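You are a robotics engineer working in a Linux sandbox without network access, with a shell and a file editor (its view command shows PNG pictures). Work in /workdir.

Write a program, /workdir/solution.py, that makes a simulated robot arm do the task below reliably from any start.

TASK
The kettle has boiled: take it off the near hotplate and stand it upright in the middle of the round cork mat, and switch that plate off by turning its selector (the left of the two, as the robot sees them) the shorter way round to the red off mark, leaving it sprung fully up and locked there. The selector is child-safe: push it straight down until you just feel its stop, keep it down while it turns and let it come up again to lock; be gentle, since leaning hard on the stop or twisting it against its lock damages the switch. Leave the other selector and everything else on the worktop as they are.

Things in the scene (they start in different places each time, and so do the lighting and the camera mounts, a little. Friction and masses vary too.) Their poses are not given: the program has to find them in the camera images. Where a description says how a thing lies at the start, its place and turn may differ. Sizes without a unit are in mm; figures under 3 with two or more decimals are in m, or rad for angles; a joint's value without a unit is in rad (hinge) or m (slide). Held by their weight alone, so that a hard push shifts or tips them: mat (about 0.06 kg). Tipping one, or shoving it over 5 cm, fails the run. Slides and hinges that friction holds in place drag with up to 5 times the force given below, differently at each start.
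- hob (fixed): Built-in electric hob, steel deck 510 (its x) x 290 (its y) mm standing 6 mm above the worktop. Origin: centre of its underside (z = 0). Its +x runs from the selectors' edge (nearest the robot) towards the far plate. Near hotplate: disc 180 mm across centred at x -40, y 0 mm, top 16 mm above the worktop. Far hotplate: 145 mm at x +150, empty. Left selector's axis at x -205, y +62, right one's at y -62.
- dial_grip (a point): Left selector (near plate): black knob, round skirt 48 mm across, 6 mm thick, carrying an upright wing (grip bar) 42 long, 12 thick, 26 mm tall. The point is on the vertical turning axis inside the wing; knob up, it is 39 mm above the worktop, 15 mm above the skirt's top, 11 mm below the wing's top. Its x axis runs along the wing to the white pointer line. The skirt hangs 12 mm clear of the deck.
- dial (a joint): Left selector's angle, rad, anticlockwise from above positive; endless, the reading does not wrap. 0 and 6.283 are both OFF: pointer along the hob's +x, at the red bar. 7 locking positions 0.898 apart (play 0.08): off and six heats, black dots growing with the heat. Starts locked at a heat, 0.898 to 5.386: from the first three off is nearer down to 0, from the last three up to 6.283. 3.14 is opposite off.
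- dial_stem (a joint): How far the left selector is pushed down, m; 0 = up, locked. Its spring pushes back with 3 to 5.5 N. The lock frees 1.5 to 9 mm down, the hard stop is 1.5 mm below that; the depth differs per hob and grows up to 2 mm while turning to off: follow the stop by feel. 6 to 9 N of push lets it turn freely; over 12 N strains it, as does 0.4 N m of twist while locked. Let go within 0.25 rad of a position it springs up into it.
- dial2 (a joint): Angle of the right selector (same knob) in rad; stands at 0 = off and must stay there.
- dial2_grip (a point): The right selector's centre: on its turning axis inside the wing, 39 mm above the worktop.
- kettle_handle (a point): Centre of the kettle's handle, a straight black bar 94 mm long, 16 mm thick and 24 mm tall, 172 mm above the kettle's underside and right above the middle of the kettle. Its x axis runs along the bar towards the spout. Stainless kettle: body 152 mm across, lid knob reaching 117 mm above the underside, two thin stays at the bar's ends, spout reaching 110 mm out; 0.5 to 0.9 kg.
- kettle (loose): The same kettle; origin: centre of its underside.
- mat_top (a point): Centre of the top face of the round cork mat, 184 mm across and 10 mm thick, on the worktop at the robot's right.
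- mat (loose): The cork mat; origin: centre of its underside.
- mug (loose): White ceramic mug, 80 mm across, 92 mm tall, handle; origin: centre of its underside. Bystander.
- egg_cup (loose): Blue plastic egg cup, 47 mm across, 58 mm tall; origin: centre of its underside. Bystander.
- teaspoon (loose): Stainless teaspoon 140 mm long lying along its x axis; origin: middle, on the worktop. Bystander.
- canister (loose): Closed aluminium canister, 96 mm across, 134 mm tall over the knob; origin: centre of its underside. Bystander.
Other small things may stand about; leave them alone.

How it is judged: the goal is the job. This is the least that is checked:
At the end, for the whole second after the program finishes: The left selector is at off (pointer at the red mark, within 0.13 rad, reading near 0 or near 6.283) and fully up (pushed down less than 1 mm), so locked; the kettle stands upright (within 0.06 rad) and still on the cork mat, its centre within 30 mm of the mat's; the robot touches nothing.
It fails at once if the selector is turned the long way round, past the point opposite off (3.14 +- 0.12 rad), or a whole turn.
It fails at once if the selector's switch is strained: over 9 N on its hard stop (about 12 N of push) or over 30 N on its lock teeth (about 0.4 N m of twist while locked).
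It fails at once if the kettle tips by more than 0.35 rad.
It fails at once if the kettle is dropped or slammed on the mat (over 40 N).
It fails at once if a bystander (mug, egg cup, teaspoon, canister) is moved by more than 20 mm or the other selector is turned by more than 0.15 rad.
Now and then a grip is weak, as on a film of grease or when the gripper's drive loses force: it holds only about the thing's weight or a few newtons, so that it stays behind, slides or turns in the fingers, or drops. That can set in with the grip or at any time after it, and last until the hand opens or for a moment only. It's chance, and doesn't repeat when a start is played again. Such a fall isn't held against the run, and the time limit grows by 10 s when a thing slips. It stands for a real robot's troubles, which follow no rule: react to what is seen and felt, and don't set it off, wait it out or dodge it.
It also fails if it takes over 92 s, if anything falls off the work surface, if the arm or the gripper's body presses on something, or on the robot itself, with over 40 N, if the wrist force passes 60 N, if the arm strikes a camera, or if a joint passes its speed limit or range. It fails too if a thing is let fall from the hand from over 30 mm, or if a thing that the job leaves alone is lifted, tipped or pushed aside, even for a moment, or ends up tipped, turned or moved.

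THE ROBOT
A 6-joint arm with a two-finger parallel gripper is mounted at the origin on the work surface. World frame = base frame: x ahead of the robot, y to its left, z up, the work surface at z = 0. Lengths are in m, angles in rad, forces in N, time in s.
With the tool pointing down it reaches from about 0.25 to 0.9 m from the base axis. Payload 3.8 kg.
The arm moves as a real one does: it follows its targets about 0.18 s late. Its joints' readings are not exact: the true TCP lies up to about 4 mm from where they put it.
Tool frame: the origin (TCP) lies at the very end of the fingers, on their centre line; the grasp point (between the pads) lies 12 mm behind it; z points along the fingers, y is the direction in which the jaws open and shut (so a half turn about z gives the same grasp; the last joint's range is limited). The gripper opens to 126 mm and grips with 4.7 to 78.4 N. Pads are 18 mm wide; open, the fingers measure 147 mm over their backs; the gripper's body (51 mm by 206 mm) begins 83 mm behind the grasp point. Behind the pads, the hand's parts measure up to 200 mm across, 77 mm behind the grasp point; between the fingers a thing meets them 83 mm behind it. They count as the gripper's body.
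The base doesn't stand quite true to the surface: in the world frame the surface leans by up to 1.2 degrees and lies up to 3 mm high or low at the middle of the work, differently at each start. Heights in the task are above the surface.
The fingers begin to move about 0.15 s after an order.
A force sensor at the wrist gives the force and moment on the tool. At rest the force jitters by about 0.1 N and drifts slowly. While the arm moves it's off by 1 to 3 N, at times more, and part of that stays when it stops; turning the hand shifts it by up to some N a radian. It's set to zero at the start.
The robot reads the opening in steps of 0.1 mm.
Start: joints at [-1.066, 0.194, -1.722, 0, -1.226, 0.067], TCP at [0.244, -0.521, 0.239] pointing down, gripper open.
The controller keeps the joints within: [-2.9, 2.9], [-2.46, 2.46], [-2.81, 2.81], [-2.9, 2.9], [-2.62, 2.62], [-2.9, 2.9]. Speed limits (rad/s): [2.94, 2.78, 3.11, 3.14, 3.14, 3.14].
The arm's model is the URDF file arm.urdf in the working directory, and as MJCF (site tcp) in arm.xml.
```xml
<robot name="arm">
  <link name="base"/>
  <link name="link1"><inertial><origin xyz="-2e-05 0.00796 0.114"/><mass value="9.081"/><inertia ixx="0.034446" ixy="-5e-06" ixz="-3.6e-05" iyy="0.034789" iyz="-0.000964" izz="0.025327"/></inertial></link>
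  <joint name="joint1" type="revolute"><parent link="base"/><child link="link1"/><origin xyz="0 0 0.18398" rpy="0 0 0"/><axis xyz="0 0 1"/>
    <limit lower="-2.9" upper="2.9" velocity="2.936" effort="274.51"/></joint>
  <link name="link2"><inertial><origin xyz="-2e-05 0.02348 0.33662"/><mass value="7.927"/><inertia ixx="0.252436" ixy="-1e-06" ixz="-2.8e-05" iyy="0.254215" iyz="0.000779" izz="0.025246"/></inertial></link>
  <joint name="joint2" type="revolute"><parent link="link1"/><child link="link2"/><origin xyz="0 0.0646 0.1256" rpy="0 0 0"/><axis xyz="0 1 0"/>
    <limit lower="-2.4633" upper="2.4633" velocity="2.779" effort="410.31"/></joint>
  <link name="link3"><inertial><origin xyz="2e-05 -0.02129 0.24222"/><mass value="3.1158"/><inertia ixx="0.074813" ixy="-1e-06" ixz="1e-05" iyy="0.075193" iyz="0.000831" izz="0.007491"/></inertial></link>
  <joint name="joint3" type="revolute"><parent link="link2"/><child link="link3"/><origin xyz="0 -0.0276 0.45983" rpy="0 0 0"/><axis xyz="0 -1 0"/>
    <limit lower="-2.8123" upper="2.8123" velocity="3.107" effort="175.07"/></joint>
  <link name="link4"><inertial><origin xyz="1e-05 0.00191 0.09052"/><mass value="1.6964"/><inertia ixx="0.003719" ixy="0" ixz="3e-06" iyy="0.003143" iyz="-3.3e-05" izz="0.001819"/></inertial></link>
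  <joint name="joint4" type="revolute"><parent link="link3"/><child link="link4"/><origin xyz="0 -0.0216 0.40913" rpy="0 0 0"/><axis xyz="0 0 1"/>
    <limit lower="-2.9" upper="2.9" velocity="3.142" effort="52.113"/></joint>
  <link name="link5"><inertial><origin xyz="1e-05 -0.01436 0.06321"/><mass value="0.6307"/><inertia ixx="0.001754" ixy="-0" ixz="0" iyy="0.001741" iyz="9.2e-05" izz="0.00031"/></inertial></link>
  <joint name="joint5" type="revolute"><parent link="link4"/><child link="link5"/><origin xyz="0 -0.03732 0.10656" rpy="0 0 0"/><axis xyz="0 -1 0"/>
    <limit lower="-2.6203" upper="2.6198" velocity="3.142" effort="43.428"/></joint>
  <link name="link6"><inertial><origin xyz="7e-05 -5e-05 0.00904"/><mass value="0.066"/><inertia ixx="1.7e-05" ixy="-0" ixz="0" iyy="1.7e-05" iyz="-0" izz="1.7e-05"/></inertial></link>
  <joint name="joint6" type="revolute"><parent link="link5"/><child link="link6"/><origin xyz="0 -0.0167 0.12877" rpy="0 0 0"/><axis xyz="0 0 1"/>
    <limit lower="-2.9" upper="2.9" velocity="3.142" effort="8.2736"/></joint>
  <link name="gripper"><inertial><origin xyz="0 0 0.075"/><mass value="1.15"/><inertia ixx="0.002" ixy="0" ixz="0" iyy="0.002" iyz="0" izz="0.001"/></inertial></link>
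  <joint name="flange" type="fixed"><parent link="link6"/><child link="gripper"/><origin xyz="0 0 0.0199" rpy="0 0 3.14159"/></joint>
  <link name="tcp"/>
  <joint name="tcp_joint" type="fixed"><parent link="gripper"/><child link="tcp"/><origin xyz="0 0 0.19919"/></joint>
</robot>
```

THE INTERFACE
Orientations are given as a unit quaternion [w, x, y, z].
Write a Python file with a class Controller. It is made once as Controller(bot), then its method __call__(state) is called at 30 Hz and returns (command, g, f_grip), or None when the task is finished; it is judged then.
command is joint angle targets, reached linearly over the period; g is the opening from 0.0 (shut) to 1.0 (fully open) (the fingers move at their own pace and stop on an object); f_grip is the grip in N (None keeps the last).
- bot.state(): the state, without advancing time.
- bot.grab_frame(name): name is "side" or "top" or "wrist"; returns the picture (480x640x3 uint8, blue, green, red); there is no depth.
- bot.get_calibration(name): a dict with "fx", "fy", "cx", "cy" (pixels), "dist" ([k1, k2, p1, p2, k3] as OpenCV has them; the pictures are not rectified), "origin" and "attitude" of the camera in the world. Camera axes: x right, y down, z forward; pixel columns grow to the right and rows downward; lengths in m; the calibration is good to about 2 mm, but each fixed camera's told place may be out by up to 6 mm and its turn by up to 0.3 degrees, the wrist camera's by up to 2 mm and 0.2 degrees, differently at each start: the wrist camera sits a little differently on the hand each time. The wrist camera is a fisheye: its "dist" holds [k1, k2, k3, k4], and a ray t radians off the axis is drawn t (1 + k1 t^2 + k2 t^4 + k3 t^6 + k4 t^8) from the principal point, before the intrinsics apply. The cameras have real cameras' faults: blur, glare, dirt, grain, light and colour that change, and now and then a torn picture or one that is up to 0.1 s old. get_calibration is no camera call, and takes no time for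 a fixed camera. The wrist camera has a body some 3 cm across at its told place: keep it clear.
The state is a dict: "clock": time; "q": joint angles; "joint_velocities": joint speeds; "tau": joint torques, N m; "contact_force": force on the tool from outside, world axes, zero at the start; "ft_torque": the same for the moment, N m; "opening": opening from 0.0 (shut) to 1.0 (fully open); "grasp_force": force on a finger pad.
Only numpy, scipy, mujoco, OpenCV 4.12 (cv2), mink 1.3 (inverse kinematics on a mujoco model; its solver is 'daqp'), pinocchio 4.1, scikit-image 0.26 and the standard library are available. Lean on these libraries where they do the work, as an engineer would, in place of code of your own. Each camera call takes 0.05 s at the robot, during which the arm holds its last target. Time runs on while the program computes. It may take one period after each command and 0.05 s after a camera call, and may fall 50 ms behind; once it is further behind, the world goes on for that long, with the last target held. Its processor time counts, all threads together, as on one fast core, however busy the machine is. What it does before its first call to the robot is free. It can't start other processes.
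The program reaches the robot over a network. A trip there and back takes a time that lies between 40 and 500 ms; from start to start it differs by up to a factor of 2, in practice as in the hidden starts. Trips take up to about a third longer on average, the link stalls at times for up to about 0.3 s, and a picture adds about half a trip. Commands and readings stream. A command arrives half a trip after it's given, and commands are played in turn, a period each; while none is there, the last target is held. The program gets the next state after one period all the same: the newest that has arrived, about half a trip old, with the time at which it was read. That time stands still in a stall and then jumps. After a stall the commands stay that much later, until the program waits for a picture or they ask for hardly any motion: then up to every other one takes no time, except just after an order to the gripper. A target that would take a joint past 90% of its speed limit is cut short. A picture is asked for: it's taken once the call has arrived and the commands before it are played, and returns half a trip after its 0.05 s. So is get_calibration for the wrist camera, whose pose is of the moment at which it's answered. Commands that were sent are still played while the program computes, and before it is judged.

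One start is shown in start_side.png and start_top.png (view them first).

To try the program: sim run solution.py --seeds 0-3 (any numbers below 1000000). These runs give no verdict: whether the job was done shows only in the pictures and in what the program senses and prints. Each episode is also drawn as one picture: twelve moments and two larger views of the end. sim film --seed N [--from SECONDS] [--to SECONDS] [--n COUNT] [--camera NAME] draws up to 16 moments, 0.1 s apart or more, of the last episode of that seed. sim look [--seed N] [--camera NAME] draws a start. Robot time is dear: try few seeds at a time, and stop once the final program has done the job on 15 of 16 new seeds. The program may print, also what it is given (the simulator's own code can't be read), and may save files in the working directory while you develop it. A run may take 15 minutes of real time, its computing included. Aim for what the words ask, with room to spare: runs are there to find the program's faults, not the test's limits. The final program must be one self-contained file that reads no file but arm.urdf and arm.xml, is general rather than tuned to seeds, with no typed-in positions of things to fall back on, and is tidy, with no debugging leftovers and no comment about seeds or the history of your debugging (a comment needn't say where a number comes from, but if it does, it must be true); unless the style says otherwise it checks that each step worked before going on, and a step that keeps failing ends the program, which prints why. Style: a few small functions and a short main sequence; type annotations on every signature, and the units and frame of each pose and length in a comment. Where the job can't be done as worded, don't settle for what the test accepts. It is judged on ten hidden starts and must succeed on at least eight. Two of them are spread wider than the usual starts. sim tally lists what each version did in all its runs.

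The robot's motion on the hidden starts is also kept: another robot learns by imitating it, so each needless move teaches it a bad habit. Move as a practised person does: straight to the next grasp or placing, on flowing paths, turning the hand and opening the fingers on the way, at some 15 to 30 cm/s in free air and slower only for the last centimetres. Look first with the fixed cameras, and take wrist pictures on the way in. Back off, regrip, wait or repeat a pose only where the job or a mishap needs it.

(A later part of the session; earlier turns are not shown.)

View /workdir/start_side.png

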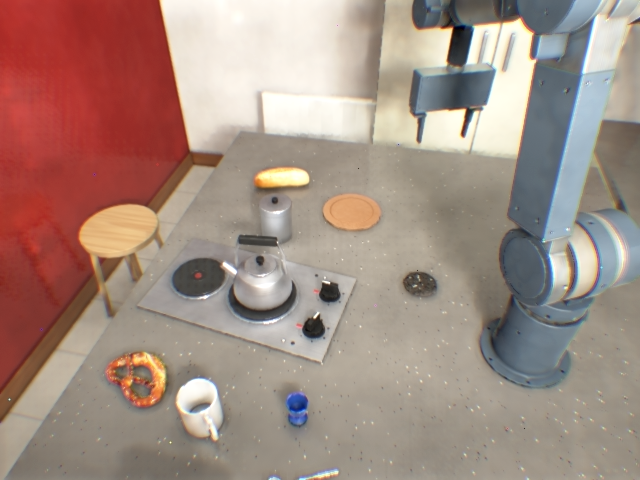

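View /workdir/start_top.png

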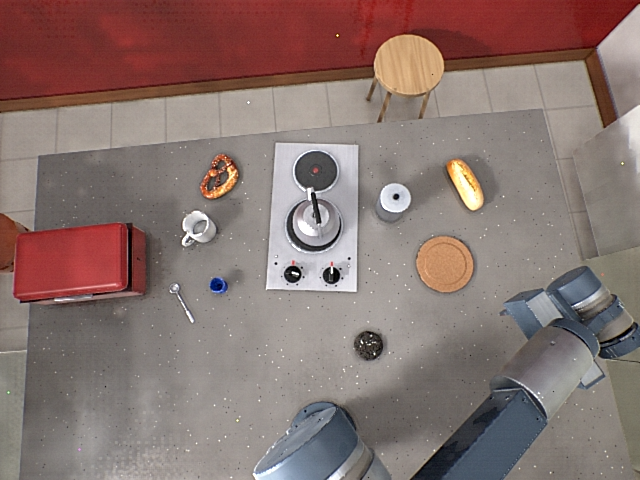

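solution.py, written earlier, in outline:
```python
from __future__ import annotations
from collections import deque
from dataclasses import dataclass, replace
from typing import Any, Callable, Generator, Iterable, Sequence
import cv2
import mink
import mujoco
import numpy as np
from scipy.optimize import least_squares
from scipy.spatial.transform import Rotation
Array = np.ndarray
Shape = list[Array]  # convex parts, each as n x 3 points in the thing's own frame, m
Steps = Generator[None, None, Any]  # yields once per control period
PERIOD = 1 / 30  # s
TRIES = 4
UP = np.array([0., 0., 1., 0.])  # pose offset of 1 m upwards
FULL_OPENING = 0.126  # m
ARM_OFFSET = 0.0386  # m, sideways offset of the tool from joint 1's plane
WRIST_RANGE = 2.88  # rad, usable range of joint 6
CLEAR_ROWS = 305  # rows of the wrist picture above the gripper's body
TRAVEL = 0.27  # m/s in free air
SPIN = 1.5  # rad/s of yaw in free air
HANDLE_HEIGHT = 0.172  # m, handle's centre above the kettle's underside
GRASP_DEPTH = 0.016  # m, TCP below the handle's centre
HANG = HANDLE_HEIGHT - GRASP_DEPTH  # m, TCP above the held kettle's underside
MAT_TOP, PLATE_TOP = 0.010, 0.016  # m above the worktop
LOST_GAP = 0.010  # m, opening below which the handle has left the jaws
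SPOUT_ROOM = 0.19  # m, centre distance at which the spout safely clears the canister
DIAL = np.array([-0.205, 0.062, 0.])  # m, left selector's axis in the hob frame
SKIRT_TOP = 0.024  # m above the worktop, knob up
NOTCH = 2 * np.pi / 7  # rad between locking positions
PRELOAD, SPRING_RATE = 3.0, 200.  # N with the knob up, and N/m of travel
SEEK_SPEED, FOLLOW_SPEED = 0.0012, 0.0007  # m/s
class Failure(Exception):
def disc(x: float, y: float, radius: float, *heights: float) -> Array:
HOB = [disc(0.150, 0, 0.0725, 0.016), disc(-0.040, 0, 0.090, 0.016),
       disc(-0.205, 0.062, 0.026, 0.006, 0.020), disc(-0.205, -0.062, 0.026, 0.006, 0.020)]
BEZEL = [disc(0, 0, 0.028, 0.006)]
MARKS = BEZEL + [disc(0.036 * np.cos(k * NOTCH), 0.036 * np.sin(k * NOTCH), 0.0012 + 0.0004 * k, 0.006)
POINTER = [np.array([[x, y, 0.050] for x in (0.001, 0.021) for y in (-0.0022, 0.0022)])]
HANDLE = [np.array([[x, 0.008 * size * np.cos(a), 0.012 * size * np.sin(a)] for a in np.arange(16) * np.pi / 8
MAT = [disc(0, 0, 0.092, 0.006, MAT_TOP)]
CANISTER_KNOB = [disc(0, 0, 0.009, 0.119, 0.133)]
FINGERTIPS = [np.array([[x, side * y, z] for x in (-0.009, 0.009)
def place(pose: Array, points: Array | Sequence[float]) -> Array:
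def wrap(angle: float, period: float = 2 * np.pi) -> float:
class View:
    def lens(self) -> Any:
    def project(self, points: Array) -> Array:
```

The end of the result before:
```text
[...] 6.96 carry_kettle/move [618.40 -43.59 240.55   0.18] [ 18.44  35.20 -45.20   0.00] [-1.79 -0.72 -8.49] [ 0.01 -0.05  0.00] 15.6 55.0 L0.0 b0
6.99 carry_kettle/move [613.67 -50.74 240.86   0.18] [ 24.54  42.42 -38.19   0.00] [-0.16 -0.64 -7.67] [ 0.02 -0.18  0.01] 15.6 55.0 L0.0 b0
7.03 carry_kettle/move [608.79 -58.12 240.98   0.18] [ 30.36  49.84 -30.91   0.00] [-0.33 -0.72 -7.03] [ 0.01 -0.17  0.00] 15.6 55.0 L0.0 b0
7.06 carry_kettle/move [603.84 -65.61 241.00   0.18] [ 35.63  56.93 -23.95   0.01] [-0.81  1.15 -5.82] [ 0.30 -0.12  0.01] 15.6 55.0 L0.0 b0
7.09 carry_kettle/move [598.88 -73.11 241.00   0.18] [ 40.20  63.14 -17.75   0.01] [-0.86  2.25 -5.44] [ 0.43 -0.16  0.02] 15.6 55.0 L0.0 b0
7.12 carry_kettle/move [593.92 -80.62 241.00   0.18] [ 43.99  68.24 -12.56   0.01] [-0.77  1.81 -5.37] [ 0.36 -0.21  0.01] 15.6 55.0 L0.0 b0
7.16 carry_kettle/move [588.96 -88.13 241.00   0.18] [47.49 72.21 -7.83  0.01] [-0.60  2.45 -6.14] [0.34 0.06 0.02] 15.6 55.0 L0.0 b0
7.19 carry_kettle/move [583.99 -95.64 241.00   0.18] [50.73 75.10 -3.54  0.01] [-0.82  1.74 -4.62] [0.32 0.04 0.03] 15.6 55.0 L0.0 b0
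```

```bash
cd /workdir; cat > jq.py <<'E'
import pickle,sys,numpy as np
from solution import *
np.set_printoptions(precision=2,suppress=True,linewidth=200,floatmode='fixed')
L,P,E=pickle.load(open(f'log/{sys.argv[1]}.pkl','rb')); t0,t1,st=map(float,sys.argv[2:5])
class B:
    def state(s): return L[0]
r=Robot(B()); q0=None
for i,l in enumerate(L):
    r.target=l['cmd']; qc=r.command()[0].copy()
    if t0<l['clock']<t1 and i%st==0:
        if q0 is None: q0=qc
        print('%.2f'%l['clock'],l['tag'][:14],'cmd',(qc-q0)[[0,1,2,4]]*1e3,'q',(l['q']-q0)[[0,1,2,4]]*1e3,'tau',l['tau'][[0,1,2,4]],l['contact_force'],'%.1f'%(l['opening']*126))
E
python jq.py 18850_5 25.05 26 1; echo; python jq.py 18851_111 26.7 27.9 2; echo;  python jq.py 18850_5 6.1 6.8 2; echo; python jq.py 18850_5 17 25 12
```

```text
25.06 wait cmd [0.00 0.00 0.00 0.00] q [ 0.08 -0.32  0.49 -0.42] tau [14.00 -2.06  1.25  1.74] [2.50 4.17 7.05] 11.9
25.09 wait cmd [-0.00 -0.00  0.00 -0.00] q [ 0.09 -0.32  0.49 -0.42] tau [14.01 -2.07  1.29  1.86] [2.45 4.55 6.63] 11.9
25.12 wait cmd [-0.00  0.00  0.00 -0.00] q [ 0.08 -0.32  0.49 -0.42] tau [14.01 -2.06  1.25  1.79] [2.46 4.31 6.86] 11.9
25.16 wait cmd [ 0.00  0.00  0.00 -0.00] q [ 0.09 -0.32  0.50 -0.42] tau [14.05 -2.05  1.28  1.81] [2.46 4.26 6.96] 11.9
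25.19 move cmd [ 0.00 -0.01  0.00 -0.01] q [ 0.09 -0.32  0.49 -0.42] tau [14.12 -2.06  1.26  1.84] [2.48 4.54 6.67] 11.9
25.23 move cmd [ 0.00 -0.05  0.01 -0.06] q [ 0.08 -0.32  0.49 -0.42] tau [14.05 -2.00  1.27  1.81] [2.46 4.44 6.75] 11.9
25.26 move cmd [ 0.00 -0.16  0.03 -0.19] q [ 0.09 -0.32  0.49 -0.42] tau [13.96 -2.07  1.27  1.81] [2.34 4.46 6.69] 11.9
25.29 move cmd [ 0.00 -0.39  0.06 -0.45] q [ 0.06 -0.32  0.49 -0.54] tau [14.07 -2.05  1.21  1.76] [ 1.38 -0.22  8.24] 12.3
25.32 move cmd [ 0.00 -0.78  0.13 -0.90] q [ 0.01 -0.29  0.10 -0.71] tau [14.02 -1.95  3.00  1.75] [-2.12 -4.81  9.43] 15.6
25.36 move cmd [ 0.00 -1.37  0.22 -1.59] q [-0.00 -0.33 -0.23 -0.67] tau [14.03 -2.10  4.49  1.76] [-0.79 -5.23 10.69] 18.8
25.39 move cmd [ 0.00 -2.19  0.36 -2.55] q [-0.00 -0.34 -0.54 -0.65] tau [14.05 -2.08  4.58  1.88] [-0.19 -5.34 11.86] 20.3
25.43 move cmd [ 0.00 -3.27  0.53 -3.80] q [-0.00 -0.34 -0.69 -0.65] tau [13.99 -2.11  4.19  1.81] [-0.22 -5.25 11.79] 21.1
25.46 move cmd [ 0.00 -4.59  0.75 -5.35] q [-0.01 -0.34 -0.72 -0.66] tau [14.01 -2.29  3.94  1.75] [-0.83 -5.24 11.75] 21.6
25.49 move cmd [ 0.00 -6.15  1.02 -7.16] q [-0.00 -0.33 -0.73 -0.67] tau [13.99 -2.66  4.01  1.72] [-0.52 -5.23 11.87] 21.7
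25.52 move cmd [ 0.00 -7.92  1.32 -9.24] q [-0.00 -0.33 -0.73 -0.68] tau [14.03 -3.59  4.06  1.65] [-0.73 -5.33 11.81] 21.8
25.56 move cmd [  0.00  -9.93   1.67 -11.61] q [ 0.00 -0.33 -0.74 -0.68] tau [14.01 -5.23  4.12  1.58] [-1.03 -4.69 11.64] 21.8
25.59 move cmd [  0.00 -12.25   2.09 -14.33] q [-0.00 -0.33 -0.73 -0.68] tau [13.99 -7.76  4.26  1.40] [-0.79 -4.97 12.15] 21.9
25.62 move cmd [  0.00 -14.96   2.58 -17.54] q [-0.00 -0.33 -0.74 -0.68] tau [ 14.00 -11.45   4.49   1.06] [-0.89 -5.32 11.93] 21.9
25.66 move cmd [  0.00 -18.16   3.18 -21.35] q [-0.00 -0.33 -0.74 -0.68] tau [ 14.05 -16.42   4.74   0.63] [-0.85 -5.10 11.80] 21.9
25.68 move cmd [  0.00 -21.98   3.92 -25.90] q [ 0.01 -0.33 -0.74 -0.68] tau [ 13.93 -21.02   5.03   0.24] [-0.92 -5.08 11.70] 21.9
25.73 move cmd [  0.01 -26.51   4.81 -31.31] q [ 0.00 -0.33 -0.74 -0.68] tau [ 14.00 -30.31   5.65  -0.61] [-0.93 -5.30 12.11] 21.9
25.76 move cmd [  0.05 -31.82   5.78 -37.61] q [-0.00 -0.33 -0.74 -0.68] tau [ 14.03 -39.29   6.26  -1.52] [-0.84 -5.13 11.93] 21.9
25.79 move cmd [  0.16 -37.99   6.74 -44.74] q [-0.00 -0.33 -0.74 -0.68] tau [ 14.00 -49.60   7.02  -2.47] [-0.86 -5.27 11.90] 21.9
25.82 move cmd [  0.39 -45.03   7.53 -52.56] q [ 0.00 -0.33 -0.71 -0.89] tau [ 13.99 -61.58   7.89  -3.15] [ 0.46 -5.13 10.88] 21.9
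25.86 move cmd [  0.80 -52.89   7.97 -60.85] q [ 0.02 -0.54 -0.66 -1.76] tau [ 14.01 -67.68   8.86  -3.87] [ 1.36 -1.83  9.03] 21.9
25.89 move cmd [  1.42 -61.44   7.91 -69.35] q [ 0.04 -1.32 -0.78 -3.80] tau [ 14.01 -70.76   9.99  -3.65] [0.46 0.33 4.80] 21.9
25.93 move cmd [  2.26 -70.43   7.30 -77.73] q [ 0.05 -2.75 -0.87 -6.98] tau [ 13.98 -73.32  11.56  -3.39] [-0.44  0.35  3.37] 21.9
25.96 move cmd [  3.29 -79.55   6.11 -85.66] q [  0.04  -4.89  -0.85 -10.67] tau [ 14.04 -79.13  14.08  -3.63] [0.11 0.26 3.20] 22.1
25.99 move cmd [  4.47 -88.44   4.43 -92.87] q [  0.04  -7.89  -1.06 -15.73] tau [ 14.17 -83.67  17.50  -3.20] [-2.31 -0.26 -0.52] 22.1

26.74 turn_dial cmd [0.00 0.00 0.00 0.00] q [ 1.22 -0.47  1.13  1.53] tau [11.80  1.67  2.28  2.08] [2.23 3.47 7.73] 11.9
26.81 wait cmd [-0.00  0.00  0.00  0.00] q [ 1.22 -0.46  1.13  1.53] tau [11.83  1.66  2.34  2.07] [1.82 3.17 7.69] 11.9
26.88 wait cmd [ 0.00 -0.00  0.00 -0.00] q [ 1.22 -0.47  1.13  1.54] tau [11.74  1.68  2.29  2.03] [1.43 2.90 7.23] 11.9
26.94 wait cmd [ 0.00 -0.00  0.00  0.00] q [ 1.22 -0.46  1.13  1.54] tau [11.83  1.65  2.30  2.07] [1.78 2.92 7.62] 11.9
27.01 move cmd [ 0.00 -0.01  0.00 -0.01] q [ 1.22 -0.46  1.13  1.54] tau [11.80  1.73  2.29  2.12] [1.85 3.20 7.44] 11.9
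27.07 move cmd [ 0.00 -0.19  0.02 -0.21] q [ 1.21 -0.46  1.13  1.53] tau [11.75  1.68  2.27  2.11] [1.94 2.93 7.45] 11.9
27.15 move cmd [ 0.00 -0.89  0.12 -1.01] q [ 1.22 -0.46  1.13  1.53] tau [11.74  1.66  2.28  2.07] [1.65 2.87 7.29] 11.9
27.21 move cmd [ 0.00 -2.51  0.33 -2.85] q [ 1.23 -0.45  1.05  1.44] tau [11.83  1.68  2.32  2.14] [-0.14  4.36  7.35] 17.4
27.27 move cmd [ 0.00 -5.26  0.71 -5.96] q [ 1.23 -0.45  1.04  1.45] tau [11.78  1.71  2.30  2.16] [0.14 4.18 7.50] 20.8
27.35 move cmd [  0.00  -9.07   1.24 -10.31] q [ 1.22 -0.45  1.04  1.44] tau [11.80  1.08  2.33  2.07] [-0.06  4.21  7.44] 21.7
27.41 move cmd [  0.00 -14.03   1.96 -15.99] q [ 1.23 -0.45  1.04  1.44] tau [11.79 -0.88  2.47  1.88] [0.13 4.41 7.51] 21.9
27.48 move cmd [  0.00 -20.80   3.01 -23.81] q [ 1.23 -0.45  1.04  1.44] tau [11.83 -6.84  2.74  1.49] [-0.11  4.36  7.38] 21.9
27.54 move cmd [  0.00 -30.34   4.57 -34.92] q [ 1.23 -0.45  1.04  1.44] tau [ 11.77 -18.12   3.29   0.56] [0.06 4.50 7.22] 21.9
27.61 move cmd [  0.00 -43.41   6.56 -49.97] q [ 1.23 -0.45  1.04  1.44] tau [ 11.80 -35.68   4.24  -1.08] [0.08 4.61 7.38] 21.9
27.68 move cmd [  0.01 -60.22   8.03 -68.25] q [ 1.23 -0.45  1.04  1.44] tau [ 11.77 -59.10   5.58  -3.40] [0.09 4.34 7.45] 21.9
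27.73 move cmd [  0.03 -80.03   7.74 -87.77] q [ 1.19 -1.31  1.00 -1.14] tau [ 11.82 -67.44   7.26  -3.40] [ 1.20 -0.05  3.91] 21.9
27.82 move cmd [   0.07 -100.57    5.20 -105.76] q [  1.19  -6.61   0.88 -10.95] tau [ 10.58 -77.19  11.42  -3.30] [ 0.45 -0.21  0.07] 22.1
27.88 move cmd [   0.11 -118.90    1.04 -119.94] q [  1.19 -14.16   1.02 -20.41] tau [  9.46 -77.16  16.26  -4.00] [2.91 0.99 2.24] 22.1

6.16 carry_kettle/m cmd [0.00 0.00 0.00 0.00] q [-0.06 -0.19  0.89  0.07] tau [ 15.99 -20.40   8.56   2.81] [ 0.79 -2.73  3.99] 15.6
6.22 carry_kettle/m cmd [ 0.00 -0.29  0.28 -0.57] q [-0.06 -0.19  0.89  0.07] tau [ 16.09 -20.09   8.00   2.81] [ 0.65 -2.81  3.76] 15.6
6.29 carry_kettle/m cmd [ 0.00 -1.13  1.11 -2.24] q [-0.06 -0.19  0.89  0.07] tau [ 16.18 -19.73   7.38   2.80] [ 0.69 -2.98  3.91] 15.6
6.36 carry_kettle/m cmd [ 0.00 -3.03  2.99 -6.02] q [-0.07 -0.27  0.72  0.37] tau [ 16.15 -19.47   8.49   2.57] [-0.35 -3.08 10.56] 15.6
6.42 carry_kettle/m cmd [  0.00  -6.61   6.65 -13.26] q [-0.07 -0.29  0.70  0.41] tau [ 16.20 -20.00   8.22   2.51] [-0.65 -3.08 11.12] 15.6
6.49 carry_kettle/m cmd [  0.00 -12.29  12.71 -25.00] q [-0.06 -0.28  0.70  0.41] tau [ 16.22 -22.25   8.96   2.18] [-0.47 -3.00 11.27] 15.6
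6.56 carry_kettle/m cmd [ -0.01 -19.95  21.45 -41.40] q [-0.06 -0.29  0.69  0.41] tau [ 16.20 -27.87  11.02   1.51] [-0.55 -3.18 11.21] 15.6
6.62 carry_kettle/m cmd [ -0.35 -29.15  32.12 -61.27] q [-0.07 -0.29  0.70  0.41] tau [ 16.20 -39.96  15.62  -0.23] [-0.79 -3.02 11.42] 15.6
6.69 carry_kettle/m cmd [ -2.36 -39.66  41.85 -81.51] q [-0.07 -0.29  0.69  0.40] tau [ 16.16 -61.59  24.11  -3.62] [-0.64 -3.01 11.43] 15.6
6.76 carry_kettle/m cmd [ -7.90 -51.76  46.51 -98.27] q [-0.03 -0.52  1.06 -2.73] tau [ 16.20 -83.38  33.16  -5.38] [ 2.94 -0.30 -0.69] 15.6

17.39 push_dial/cree cmd [0.00 0.00 0.00 0.00] q [ 0.05 -2.82  0.54 -3.15] tau [14.63 -5.97  7.28  2.83] [ 0.25 -2.54  1.28] 22.1
17.79 push_dial cmd [-0.00  0.88 -0.15  1.03] q [ 0.07 -0.08  0.67  0.83] tau [14.34 -4.92  4.68  2.15] [ 1.03 -0.38  3.21] 17.2
18.19 push_dial cmd [-0.00  1.76 -0.30  2.06] q [0.02 0.85 0.40 1.77] tau [14.16 -3.91  3.12  1.87] [ 3.94 -4.67  3.15] 11.9
18.59 push_dial cmd [-0.00  2.64 -0.46  3.09] q [ 0.03  1.81 -0.12  3.50] tau [14.19 -3.35  3.03  1.15] [ 5.24 -4.12  3.78] 11.9
18.99 push_dial cmd [-0.00  3.52 -0.61  4.12] q [ 0.02  2.68 -0.13  4.28] tau [14.10 -3.46  2.65  1.27] [ 4.89 -4.39  3.39] 11.9
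19.39 push_dial cmd [-0.00  4.40 -0.75  5.15] q [ 0.03  3.58 -0.13  5.00] tau [14.06 -3.44  1.76  1.33] [ 4.91 -3.78  3.50] 11.9
19.79 push_dial cmd [-0.00  5.28 -0.90  6.18] q [ 0.03  4.46 -0.35  6.09] tau [14.03 -3.13  2.28  0.90] [ 5.87 -3.13  4.21] 11.9
20.19 turn_dial cmd [ 0.00  5.36 -0.91  6.27] q [ 0.03  4.95 -0.56  7.02] tau [13.96 -1.70  1.79  1.06] [ 5.87 -3.52  7.75] 11.9
20.59 turn_dial cmd [ 0.00  5.36 -0.91  6.27] q [ 0.02  4.99 -0.57  7.04] tau [14.06 -1.73  1.76  1.09] [ 6.07 -4.01  6.80] 11.9
20.99 turn_dial cmd [ 0.00  5.36 -0.91  6.27] q [ 0.02  5.11 -0.60  7.04] tau [14.00 -2.45  1.76  1.11] [ 5.22 -5.32  5.76] 11.9
21.39 turn_dial cmd [ 0.00  5.79 -0.98  6.77] q [ 0.02  5.28 -0.63  7.05] tau [14.01 -2.95  1.72  1.11] [ 4.88 -4.59  3.78] 11.9
21.79 turn_dial cmd [ 0.00  6.30 -1.07  7.37] q [ 0.02  5.75 -0.69  7.45] tau [14.02 -3.06  1.50  1.11] [ 4.05 -3.87  3.96] 11.9
22.19 turn_dial cmd [-0.00  6.82 -1.15  7.97] q [ 0.02  6.26 -0.64  7.72] tau [14.02 -3.00  1.31  1.11] [ 4.10 -3.63  3.81] 11.9
22.59 turn_dial cmd [ 0.00  7.33 -1.24  8.57] q [ 0.02  6.75 -0.61  7.94] tau [14.02 -2.83  1.01  1.62] [ 4.11 -3.65  4.89] 11.9
22.99 turn_dial cmd [ 0.00  7.46 -1.26  8.72] q [ 0.02  7.10 -1.03  9.05] tau [14.02 -2.24  1.86  1.29] [ 2.95 -3.32  6.80] 11.9
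23.39 turn_dial cmd [ 0.00  7.59 -1.28  8.87] q [ 0.03  7.32 -1.06  9.18] tau [13.99 -2.99  1.84  1.26] [ 3.01 -1.39  4.70] 11.9
23.79 turn_dial cmd [ 0.00  8.11 -1.37  9.47] q [ 0.05  7.57 -1.05  9.21] tau [14.01 -3.22  1.78  1.48] [3.77 1.37 4.53] 11.9
24.19 turn_dial cmd [ 0.00  8.63 -1.45 10.08] q [ 0.07  8.07 -1.06  9.64] tau [13.95 -3.07  1.55  1.55] [2.63 2.15 4.88] 11.9
24.58 turn_dial cmd [ 0.00  8.97 -1.50 10.48] q [ 0.08  8.48 -1.05 10.02] tau [14.04 -2.49  1.25  1.62] [1.94 3.15 7.14] 11.9
24.99 wait cmd [-0.00  8.97 -1.50 10.48] q [ 0.08  8.65 -1.01 10.05] tau [14.05 -1.99  1.20  1.82] [2.39 3.88 6.97] 11.9
```

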